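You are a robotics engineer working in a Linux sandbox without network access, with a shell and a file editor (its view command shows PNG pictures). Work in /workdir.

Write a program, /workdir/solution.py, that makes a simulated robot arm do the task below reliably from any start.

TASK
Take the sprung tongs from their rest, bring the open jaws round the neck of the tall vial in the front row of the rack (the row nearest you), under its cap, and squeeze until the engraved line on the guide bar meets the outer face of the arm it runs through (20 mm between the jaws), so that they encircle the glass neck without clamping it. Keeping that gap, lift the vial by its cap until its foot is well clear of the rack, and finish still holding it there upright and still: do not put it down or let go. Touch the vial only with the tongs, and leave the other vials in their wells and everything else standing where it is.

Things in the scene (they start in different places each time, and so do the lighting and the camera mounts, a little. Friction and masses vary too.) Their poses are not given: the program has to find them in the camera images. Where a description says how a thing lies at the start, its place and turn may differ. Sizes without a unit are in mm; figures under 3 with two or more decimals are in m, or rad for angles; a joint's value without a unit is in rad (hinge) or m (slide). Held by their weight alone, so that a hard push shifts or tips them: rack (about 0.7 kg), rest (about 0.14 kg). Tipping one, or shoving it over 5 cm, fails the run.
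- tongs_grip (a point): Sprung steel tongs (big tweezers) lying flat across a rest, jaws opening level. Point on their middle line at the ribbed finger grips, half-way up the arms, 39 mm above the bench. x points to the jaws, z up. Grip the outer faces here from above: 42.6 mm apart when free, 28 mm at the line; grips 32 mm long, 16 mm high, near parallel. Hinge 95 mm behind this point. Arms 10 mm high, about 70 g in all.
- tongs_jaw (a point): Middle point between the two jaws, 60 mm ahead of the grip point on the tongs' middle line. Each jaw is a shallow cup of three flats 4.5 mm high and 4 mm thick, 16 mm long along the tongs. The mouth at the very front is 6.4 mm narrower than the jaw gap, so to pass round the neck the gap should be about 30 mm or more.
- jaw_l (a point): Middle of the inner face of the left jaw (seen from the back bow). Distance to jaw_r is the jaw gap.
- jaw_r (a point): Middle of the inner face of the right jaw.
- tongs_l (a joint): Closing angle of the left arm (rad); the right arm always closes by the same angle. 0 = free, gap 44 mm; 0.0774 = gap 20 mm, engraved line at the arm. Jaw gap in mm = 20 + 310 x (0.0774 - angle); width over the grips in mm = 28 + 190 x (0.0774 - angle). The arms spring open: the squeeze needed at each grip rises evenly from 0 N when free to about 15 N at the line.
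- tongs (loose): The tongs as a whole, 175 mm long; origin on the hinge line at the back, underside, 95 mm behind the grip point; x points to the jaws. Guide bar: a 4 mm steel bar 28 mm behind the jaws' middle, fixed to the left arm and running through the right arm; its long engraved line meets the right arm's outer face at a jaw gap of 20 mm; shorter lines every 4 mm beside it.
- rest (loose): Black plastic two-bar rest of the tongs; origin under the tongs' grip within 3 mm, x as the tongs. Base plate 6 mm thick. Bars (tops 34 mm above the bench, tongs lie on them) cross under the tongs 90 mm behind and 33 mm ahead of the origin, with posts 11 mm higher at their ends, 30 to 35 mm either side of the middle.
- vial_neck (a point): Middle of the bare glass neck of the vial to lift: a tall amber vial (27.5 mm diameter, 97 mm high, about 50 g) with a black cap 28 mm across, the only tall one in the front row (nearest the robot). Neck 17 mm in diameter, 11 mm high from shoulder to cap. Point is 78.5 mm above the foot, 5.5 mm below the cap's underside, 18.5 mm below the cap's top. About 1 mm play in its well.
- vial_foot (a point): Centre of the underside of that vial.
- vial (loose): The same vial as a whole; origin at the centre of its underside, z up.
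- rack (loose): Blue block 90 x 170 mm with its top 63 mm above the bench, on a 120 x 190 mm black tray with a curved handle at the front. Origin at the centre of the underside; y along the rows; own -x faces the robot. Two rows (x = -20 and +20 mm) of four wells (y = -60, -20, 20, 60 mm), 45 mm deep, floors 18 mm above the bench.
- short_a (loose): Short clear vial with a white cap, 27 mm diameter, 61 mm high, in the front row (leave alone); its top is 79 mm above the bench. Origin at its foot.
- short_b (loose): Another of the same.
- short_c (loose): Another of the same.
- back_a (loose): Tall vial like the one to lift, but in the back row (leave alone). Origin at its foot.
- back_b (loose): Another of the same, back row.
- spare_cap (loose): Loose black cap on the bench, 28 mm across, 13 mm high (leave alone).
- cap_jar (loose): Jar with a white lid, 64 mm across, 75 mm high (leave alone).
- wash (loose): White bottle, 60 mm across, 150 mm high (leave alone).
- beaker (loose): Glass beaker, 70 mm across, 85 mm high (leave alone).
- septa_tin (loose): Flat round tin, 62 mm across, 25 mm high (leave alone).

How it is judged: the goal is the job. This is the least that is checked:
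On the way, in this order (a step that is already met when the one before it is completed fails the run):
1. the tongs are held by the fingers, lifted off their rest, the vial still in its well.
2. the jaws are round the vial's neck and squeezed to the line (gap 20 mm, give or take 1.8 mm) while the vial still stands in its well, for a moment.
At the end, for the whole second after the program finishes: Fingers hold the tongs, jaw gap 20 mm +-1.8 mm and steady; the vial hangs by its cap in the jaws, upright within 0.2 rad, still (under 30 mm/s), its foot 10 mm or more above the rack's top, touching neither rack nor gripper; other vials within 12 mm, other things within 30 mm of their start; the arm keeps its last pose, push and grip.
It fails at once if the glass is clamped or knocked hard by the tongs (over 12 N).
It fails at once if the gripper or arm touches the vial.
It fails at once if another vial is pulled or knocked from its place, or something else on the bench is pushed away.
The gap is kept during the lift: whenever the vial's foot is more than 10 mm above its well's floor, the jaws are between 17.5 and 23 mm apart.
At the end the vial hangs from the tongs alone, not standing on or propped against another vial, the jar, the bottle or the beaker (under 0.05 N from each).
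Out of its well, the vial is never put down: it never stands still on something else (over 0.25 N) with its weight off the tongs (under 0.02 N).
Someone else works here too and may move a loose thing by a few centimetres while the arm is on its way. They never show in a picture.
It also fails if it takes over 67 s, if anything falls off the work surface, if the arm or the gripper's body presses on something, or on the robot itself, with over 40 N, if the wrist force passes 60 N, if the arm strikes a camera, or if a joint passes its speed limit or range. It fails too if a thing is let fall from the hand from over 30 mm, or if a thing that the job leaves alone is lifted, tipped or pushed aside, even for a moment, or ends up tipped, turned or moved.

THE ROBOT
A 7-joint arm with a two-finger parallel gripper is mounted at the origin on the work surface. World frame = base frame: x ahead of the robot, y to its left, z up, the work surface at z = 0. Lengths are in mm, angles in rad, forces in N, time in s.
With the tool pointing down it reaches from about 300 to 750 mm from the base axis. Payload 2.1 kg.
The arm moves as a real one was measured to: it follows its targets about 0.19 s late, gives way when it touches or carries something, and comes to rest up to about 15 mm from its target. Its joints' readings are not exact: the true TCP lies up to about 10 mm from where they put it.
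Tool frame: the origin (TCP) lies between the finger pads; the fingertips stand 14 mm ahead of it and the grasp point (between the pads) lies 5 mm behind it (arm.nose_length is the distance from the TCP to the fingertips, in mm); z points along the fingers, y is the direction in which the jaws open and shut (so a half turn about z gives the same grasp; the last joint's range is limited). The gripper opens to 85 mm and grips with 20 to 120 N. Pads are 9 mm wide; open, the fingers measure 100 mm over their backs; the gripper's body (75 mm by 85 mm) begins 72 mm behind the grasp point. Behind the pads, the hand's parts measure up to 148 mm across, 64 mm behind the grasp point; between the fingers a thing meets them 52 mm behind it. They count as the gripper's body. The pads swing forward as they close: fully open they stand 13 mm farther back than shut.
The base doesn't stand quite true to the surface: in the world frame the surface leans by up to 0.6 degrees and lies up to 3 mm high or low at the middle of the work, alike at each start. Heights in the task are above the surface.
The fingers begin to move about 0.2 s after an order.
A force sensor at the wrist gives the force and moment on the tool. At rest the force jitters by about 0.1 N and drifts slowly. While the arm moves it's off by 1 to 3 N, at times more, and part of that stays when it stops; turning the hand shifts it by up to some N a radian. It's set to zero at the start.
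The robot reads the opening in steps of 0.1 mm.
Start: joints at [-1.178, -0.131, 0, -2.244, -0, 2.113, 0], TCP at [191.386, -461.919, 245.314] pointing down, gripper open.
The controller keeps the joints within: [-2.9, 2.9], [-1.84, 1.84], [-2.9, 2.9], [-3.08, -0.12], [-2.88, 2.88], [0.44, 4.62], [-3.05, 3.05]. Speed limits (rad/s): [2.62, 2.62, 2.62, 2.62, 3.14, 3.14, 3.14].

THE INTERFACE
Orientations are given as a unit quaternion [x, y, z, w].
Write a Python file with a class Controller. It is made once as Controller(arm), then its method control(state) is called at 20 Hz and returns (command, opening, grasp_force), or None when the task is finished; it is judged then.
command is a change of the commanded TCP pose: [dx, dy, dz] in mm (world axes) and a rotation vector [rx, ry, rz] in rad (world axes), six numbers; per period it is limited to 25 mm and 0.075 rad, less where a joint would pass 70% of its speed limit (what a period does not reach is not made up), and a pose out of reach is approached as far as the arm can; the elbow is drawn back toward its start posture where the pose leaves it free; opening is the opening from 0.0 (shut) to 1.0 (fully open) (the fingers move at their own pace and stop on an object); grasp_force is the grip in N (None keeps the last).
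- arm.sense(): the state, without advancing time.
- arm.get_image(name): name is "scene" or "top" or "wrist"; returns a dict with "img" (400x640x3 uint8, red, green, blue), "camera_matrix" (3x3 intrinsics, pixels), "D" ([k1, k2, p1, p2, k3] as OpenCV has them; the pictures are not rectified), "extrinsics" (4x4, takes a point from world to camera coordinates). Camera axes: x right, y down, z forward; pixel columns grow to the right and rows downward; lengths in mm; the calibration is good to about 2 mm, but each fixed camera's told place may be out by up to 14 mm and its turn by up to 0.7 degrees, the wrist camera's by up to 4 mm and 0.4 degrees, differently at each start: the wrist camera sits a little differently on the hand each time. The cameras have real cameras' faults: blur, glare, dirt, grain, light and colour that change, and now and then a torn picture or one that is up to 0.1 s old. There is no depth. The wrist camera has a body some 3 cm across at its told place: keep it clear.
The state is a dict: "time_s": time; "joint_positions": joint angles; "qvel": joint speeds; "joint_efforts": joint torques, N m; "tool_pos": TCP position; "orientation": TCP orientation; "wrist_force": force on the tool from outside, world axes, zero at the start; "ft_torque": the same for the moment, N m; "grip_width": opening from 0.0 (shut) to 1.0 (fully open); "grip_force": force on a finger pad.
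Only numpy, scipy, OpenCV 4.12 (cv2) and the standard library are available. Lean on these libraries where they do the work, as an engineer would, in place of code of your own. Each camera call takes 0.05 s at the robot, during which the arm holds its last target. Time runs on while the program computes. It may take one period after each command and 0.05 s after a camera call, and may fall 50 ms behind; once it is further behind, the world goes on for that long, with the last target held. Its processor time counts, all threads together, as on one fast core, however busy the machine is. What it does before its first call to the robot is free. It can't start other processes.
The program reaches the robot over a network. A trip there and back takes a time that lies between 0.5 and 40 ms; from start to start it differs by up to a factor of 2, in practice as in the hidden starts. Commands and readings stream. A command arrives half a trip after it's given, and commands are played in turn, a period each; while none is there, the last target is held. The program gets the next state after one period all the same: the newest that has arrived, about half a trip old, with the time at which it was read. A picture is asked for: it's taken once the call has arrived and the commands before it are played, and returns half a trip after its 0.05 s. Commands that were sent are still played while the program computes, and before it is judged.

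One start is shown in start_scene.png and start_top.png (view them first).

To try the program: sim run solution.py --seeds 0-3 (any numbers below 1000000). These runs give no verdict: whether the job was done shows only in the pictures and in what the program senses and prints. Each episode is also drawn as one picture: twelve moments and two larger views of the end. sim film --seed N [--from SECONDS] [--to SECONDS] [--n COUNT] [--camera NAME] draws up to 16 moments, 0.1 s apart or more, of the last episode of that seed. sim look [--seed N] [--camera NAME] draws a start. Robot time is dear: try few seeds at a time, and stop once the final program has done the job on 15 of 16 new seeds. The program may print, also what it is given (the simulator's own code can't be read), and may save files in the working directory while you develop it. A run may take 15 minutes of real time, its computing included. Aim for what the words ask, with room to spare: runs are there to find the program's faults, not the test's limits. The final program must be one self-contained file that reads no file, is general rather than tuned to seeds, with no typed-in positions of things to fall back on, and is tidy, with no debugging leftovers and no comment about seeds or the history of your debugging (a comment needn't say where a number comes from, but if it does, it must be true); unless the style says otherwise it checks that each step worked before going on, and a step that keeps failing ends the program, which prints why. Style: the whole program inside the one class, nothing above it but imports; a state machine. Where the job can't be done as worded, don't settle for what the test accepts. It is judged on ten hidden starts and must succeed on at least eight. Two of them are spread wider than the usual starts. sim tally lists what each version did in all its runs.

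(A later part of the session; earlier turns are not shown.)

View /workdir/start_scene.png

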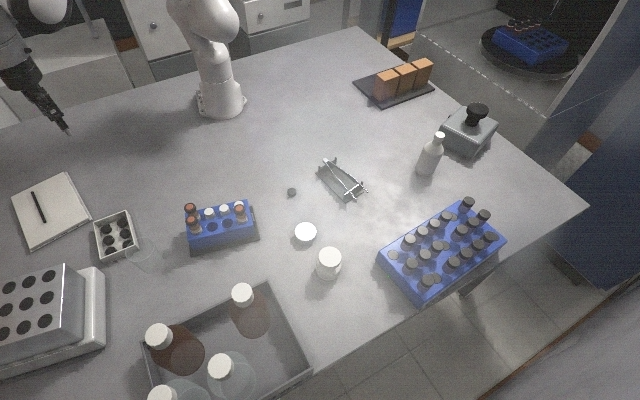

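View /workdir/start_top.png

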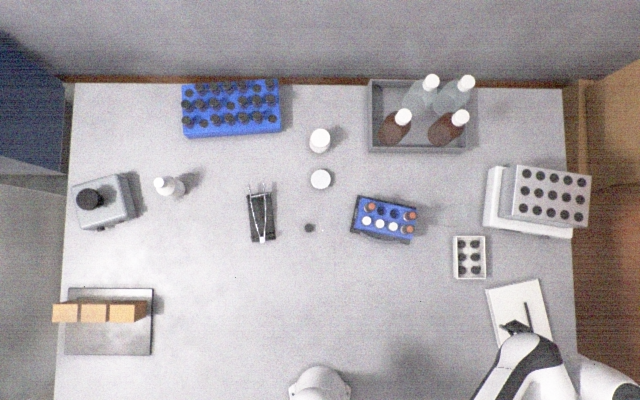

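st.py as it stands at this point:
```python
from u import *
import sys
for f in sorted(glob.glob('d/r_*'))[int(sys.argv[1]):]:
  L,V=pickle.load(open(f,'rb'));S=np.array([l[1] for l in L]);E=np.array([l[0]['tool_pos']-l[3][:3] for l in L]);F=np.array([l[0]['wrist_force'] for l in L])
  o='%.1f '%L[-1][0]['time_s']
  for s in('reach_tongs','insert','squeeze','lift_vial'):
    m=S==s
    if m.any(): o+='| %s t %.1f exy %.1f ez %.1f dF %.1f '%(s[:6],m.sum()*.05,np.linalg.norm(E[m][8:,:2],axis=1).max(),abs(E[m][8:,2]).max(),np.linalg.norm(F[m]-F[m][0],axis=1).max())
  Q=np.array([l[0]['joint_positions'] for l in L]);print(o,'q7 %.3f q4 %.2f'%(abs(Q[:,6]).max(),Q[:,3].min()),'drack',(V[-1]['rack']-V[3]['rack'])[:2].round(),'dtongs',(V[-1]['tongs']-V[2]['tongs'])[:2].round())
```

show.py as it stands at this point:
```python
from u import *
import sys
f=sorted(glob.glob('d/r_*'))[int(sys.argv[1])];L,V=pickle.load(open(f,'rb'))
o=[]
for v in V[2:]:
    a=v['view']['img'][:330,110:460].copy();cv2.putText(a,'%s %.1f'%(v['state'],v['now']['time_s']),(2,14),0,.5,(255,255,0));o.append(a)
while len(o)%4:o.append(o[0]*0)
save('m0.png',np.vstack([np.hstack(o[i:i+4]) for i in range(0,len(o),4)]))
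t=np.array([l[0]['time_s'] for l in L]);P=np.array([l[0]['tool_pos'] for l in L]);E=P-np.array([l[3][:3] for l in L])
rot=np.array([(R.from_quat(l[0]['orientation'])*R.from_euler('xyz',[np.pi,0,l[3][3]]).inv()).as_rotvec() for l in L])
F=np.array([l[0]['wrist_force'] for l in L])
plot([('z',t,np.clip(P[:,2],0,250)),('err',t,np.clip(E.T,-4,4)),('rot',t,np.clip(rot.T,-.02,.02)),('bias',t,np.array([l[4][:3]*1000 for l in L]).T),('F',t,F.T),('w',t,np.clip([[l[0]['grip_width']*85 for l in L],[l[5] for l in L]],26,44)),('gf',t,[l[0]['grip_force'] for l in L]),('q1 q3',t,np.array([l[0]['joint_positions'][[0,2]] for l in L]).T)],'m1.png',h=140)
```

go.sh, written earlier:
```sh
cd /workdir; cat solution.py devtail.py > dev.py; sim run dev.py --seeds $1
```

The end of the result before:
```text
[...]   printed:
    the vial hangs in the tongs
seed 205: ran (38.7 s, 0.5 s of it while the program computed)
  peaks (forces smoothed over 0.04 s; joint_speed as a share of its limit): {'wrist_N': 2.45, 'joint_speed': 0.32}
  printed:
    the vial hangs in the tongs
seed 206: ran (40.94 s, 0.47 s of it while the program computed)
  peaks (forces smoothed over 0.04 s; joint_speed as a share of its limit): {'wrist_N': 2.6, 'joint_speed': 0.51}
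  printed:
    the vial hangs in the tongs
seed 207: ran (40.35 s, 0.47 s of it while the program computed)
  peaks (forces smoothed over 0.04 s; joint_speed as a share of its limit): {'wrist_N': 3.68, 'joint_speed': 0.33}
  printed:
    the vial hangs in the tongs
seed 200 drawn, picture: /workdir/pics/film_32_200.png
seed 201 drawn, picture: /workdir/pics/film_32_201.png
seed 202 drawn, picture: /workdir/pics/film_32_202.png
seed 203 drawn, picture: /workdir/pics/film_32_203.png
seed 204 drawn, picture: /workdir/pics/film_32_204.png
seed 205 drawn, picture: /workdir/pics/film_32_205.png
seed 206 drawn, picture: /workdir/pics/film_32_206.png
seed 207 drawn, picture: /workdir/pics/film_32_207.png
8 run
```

```bash
cd /workdir; sim run solution.py --seeds 208-215 | grep -v drawn; python3 - <<'E'
import cv2,glob,numpy as np
W=[];T=[]
for s in range(200,216):
    a=cv2.imread(sorted(glob.glob(f'pics/film_*_{s}.png'))[-1]);w=a[675:975,90:440].copy();cv2.putText(w,str(s),(4,18),0,.6,(0,255,255),2);W.append(w)
    T.append(np.hstack([a[40:190,50:270],a[490:640,950:1170]]))
cv2.imwrite('m0.png',np.vstack([np.hstack(W[i:i+4]) for i in range(0,16,4)]))
cv2.imwrite('m1.png',np.vstack([np.hstack(T[i:i+4]) for i in range(0,16,4)]))
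E
```

View /workdir/m0.png

View /workdir/m1.png

```text
seed 208: ran (40.22 s, 0.28 s of it while the program computed)
  peaks (forces smoothed over 0.04 s; joint_speed as a share of its limit): {'wrist_N': 2.09, 'joint_speed': 0.5}
  printed:
    the vial hangs in the tongs
seed 209: ran (66.35 s, 0.31 s of it while the program computed)
  peaks (forces smoothed over 0.04 s; joint_speed as a share of its limit): {'wrist_N': 2.35, 'joint_speed': 0.69}
  printed:
    insert: jaws not centred on the neck; going on from 'withdraw'
    insert: jaws not centred on the neck; going on from 'withdraw'
    stopped in state 'hover_vial': out of time
seed 210: ran (43.7 s, 0.47 s of it while the program computed)
  peaks (forces smoothed over 0.04 s; joint_speed as a share of its limit): {'wrist_N': 2.86, 'joint_speed': 0.37}
  printed:
    the vial hangs in the tongs
seed 211: ran (22.07 s, 1.02 s of it while the program computed)
  peaks (forces smoothed over 0.04 s; joint_speed as a share of its limit): {'wrist_N': 0.89, 'joint_speed': 0.3}
  printed:
    hover_tongs: tongs lost; going on from 'find_tongs'
    hover_tongs: tongs lost; going on from 'find_tongs'
    hover_tongs: tongs lost; going on from 'find_tongs'
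    stopped in state 'hover_tongs': tongs lost
seed 212: ran (38.98 s, 0.45 s of it while the program computed)
  peaks (forces smoothed over 0.04 s; joint_speed as a share of its limit): {'wrist_N': 2.77, 'joint_speed': 0.38}
  printed:
    the vial hangs in the tongs
seed 213: ran (40.94 s, 0.38 s of it while the program computed)
  peaks (forces smoothed over 0.04 s; joint_speed as a share of its limit): {'wrist_N': 3.21, 'joint_speed': 0.38}
  printed:
    the vial hangs in the tongs
seed 214: ran (37.43 s, 0.41 s of it while the program computed)
  peaks (forces smoothed over 0.04 s; joint_speed as a share of its limit): {'wrist_N': 1.7, 'joint_speed': 0.5}
  printed:
    the vial hangs in the tongs
seed 215: ran (37.48 s, 0.4 s of it while the program computed)
  peaks (forces smoothed over 0.04 s; joint_speed as a share of its limit): {'wrist_N': 2.62, 'joint_speed': 0.51}
  printed:
    the vial hangs in the tongs
8 run
```

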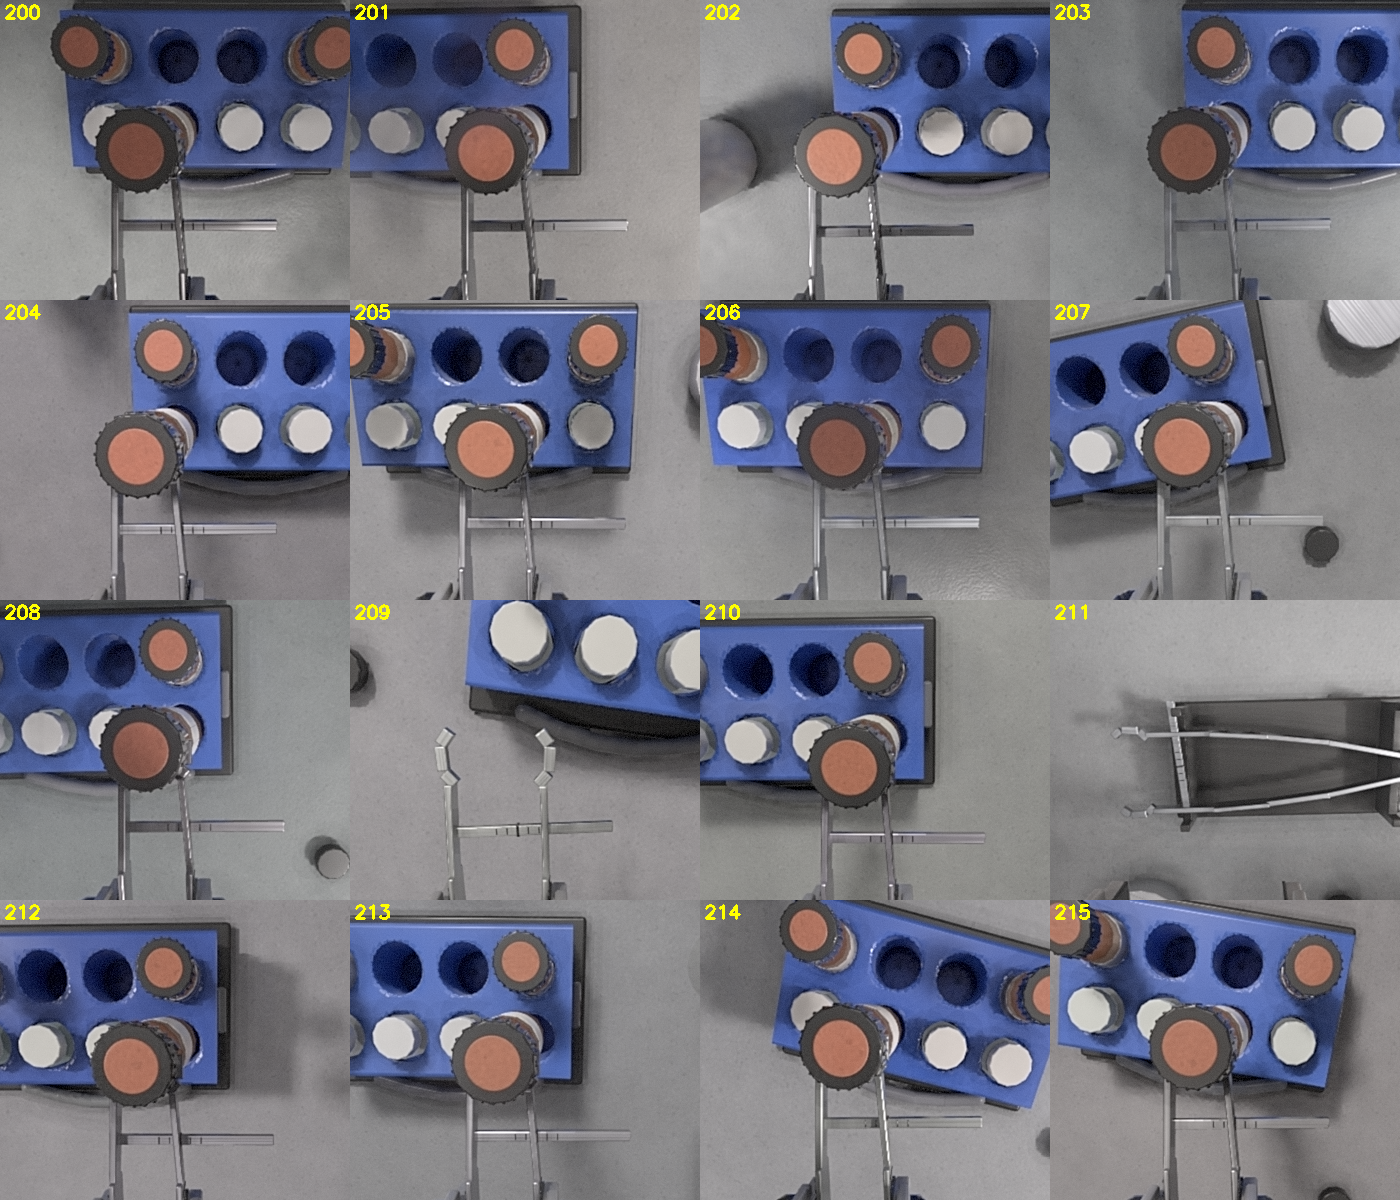

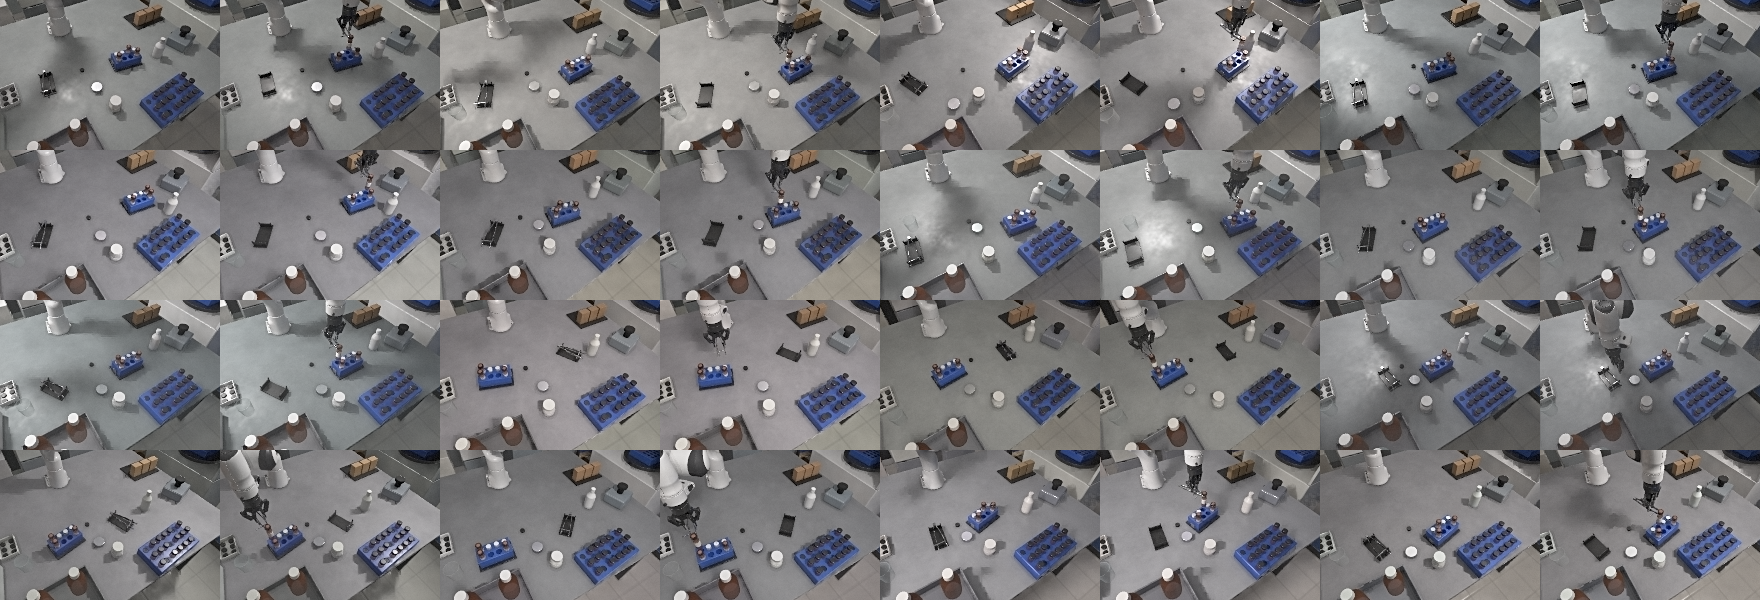

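```bash
cd /workdir; bash go.sh 209,211 | cut -c1-150; python3 st.py -2 2>&1 | tail -3; python3 show.py -1; cp m1.png m2.png; python3 show.py -2
```

View /workdir/m0.png

View /workdir/m2.png

```text
seed 209: ran (66.36 s, 0.47 s of it while the program computed)
  peaks (forces smoothed over 0.04 s; joint_speed as a share of its limit): {'wrist_N': 2.37, 'joint_speed': 0.69}
  printed:
    0.0 calibrate w 84.98/85.00 F 0.0 q7 -0.000 [0. 0. 0.]
    0.3 survey w 84.98/85.00 F 0.0 q7 -0.000 [-0.04 -0.06  0.02]
    0.7 find_tongs w 84.98/64.00 F 0.0 q7 0.000 [ 0.02 -0.07  0.09]
    4.8 hover_tongs w 63.95/64.00 F 0.0 q7 2.960 [ 1.06 -0.36  0.18]
      tongs xyzh [505.86 296.1   41.8   54.21   0.  ] from [505.97 296.62  39.    53.5 ] 0.0 None
      tongs xyzh [504.94 296.89  42.22  54.27   0.  ] from [505.86 297.35  41.8   54.21] 0.0 None
    10.1 reach_tongs w 63.95/64.00 F 0.0 q7 3.036 [ 1.12 -0.81  0.12]
      tongs xyh [504.38 297.69  42.22  54.47   0.  ] from [504.94 296.89  42.22  54.27] 0.0 None
    12.5 grasp w 63.95/61.71 F 0.0 q7 2.994 [ 1.27 -0.76 -0.08]
      tongs xyha [504.68 297.3   42.22  54.16   2.84] from [504.38 297.69  42.22  54.47] 2.9 None
    14.1 lift_tongs w 37.19/36.80 F 5.7 q7 2.993 [ 1.24 -0.8   1.45]
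      tongs xyha [504.27 297.47  76.29  54.44   2.83] from [504.24 297.63  76.29  54.17] 2.91 None
    16.0 find_vial w 37.18/36.80 F 5.6 q7 2.993 [ 1.38 -0.76 -1.  ]
    20.0 hover_vial w 37.18/36.80 F 5.6 q7 3.010 [ 1.52 -1.17 -0.61]
      cap [ 413.32 -244.56  121.22] zsize 121.22 jawerr [40.24 73.9  44.13]
      cap [ 413.64 -243.29  121.05] zsize 120.98 jawerr [-16.12  99.2   27.18]
      cap [ 414.11 -242.53  120.59] zsize 120.58 jawerr [-10.13 102.   -10.87]
    25.9 insert w 37.18/36.80 F 5.6 q7 2.979 [ 1.41 -1.38 -0.83]
      cap [ 414.05 -242.63  120.37] zsize 120.54 jawerr [-4.06 99.84 -9.07]
      cap [ 413.92 -242.84  120.46] zsize 120.93 jawerr [16.43 93.24 -9.95]
      cap [ 413.92 -242.8   120.53] zsize 120.91 jawerr [ 17.05  92.99 -10.16]
      cap [ 413.94 -242.79  120.58] zsize 120.91 jawerr [ 17.64  92.74 -10.36]
    insert: jaws not centred on the neck; going on from 'withdraw'
    36.0 withdraw w 37.18/36.80 F 5.6 q7 2.976 [ 0.93 -1.58 -0.73]
    38.3 find_vial w 36.83/36.42 F 5.9 q7 2.976 [ 1.71 -1.   -0.57]
    41.1 hover_vial w 36.83/36.42 F 5.9 q7 2.954 [ 1.3  -1.35 -0.85]
      cap [ 413.26 -244.52  121.54] zsize 121.54 jawerr [35.95 74.42 43.37]
      cap [ 413.62 -243.25  121.25] zsize 121.14 jawerr [-16.14 102.65  24.53]
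      cap [ 414.08 -242.55  120.67] zsize 120.59 jawerr [ -9.09 104.54 -10.49]
    46.6 insert w 36.83/36.42 F 5.9 q7 2.954 [ 1.25 -1.54 -0.85]
      cap [ 414.04 -242.69  120.42] zsize 120.60 jawerr [ -3.38 102.73  -9.11]
      cap [ 413.93 -242.92  120.48] zsize 120.98 jawerr [17.93 97.93 -9.89]
      cap [ 413.95 -242.89  120.57] zsize 121.10 jawerr [ 18.5   97.72 -10.12]
      cap [ 413.97 -242.86  120.62] zsize 121.01 jawerr [ 19.1   97.5  -10.29]
    insert: jaws not centred on the neck; going on from 'withdraw'
    56.8 withdraw w 36.83/36.80 F 5.9 q7 2.964 [ 1.23 -1.6  -0.55]
    59.0 find_vial w 36.95/36.54 F 5.8 q7 2.964 [ 1.12 -1.29 -0.67]
    61.8 hover_vial w 36.95/36.54 F 5.8 q7 2.950 [ 1.38 -1.31 -0.63]
      cap [ 413.25 -244.53  121.58] zsize 121.58 jawerr [35.87 74.22 43.38]
    stopped in state 'hover_vial': out of time
seed 211: ran (21.67 s, 0.62 s of it while the program computed)
  peaks (forces smoothed over 0.04 s; joint_speed as a share of its limit): {'wrist_N': 0.9, 'joint_speed': 0.3}
  printed:
    0.0 calibrate w 84.98/85.00 F 0.0 q7 -0.000 [0. 0. 0.]
    0.3 survey w 84.98/85.00 F 0.0 q7 0.000 [ 0.05 -0.09  0.04]
    0.6 find_tongs w 84.98/64.00 F 0.0 q7 -0.000 [ 0.26 -0.05 -0.07]
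    4.5 hover_tongs w 63.95/64.00 F 0.0 q7 -2.507 [-1.19 -0.34  0.05]
      tongs xyzh None from [ 538.94 -105.6    39.   -141.5 ] 0.0 None
    hover_tongs: tongs lost; going on from 'find_tongs'
    6.9 find_tongs w 63.95/64.00 F 0.0 q7 -2.228 [-1.1  -0.04 -0.05]
    9.2 hover_tongs w 63.95/64.00 F 0.0 q7 -2.284 [-1.31  0.17 -0.09]
      tongs xyzh None from [ 538.94 -104.35   39.   -141.5 ] 0.0 None
    hover_tongs: tongs lost; going on from 'find_tongs'
    11.6 find_tongs w 63.95/64.00 F 0.0 q7 -1.841 [-1.16 -0.   -0.22]
    13.9 hover_tongs w 63.95/64.00 F 0.0 q7 -1.895 [-0.94  0.12  0.3 ]
      tongs xyzh None from [ 538.94 -104.35   39.   -141.5 ] 0.0 None
    hover_tongs: tongs lost; going on from 'find_tongs'
    15.8 find_tongs w 63.95/64.00 F 0.0 q7 -1.876 [-1.22 -0.01  0.29]
    18.1 hover_tongs w 63.95/64.00 F 0.0 q7 -1.922 [-1.09 -0.05  0.19]
      tongs xyzh None from [ 538.94 -104.35   39.   -141.5 ] 0.0 None
    stopped in state 'hover_tongs': tongs lost
seed 209 drawn, picture: /workdir/pics/film_42_209.png
seed 211 drawn, picture: /workdir/pics/film_42_211.png
2 run
20.1  q7 2.507 q4 -2.25 drack [0. 0.] dtongs [-4. 10.]
65.0 | reach_ t 2.1 exy 2.4 ez 4.2 dF 0.9 | insert t 18.9 exy 92.3 ez 10.4 dF 0.8  q7 3.036 q4 -2.81 drack [0. 4.] dtongs [ 5. 15.]
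```

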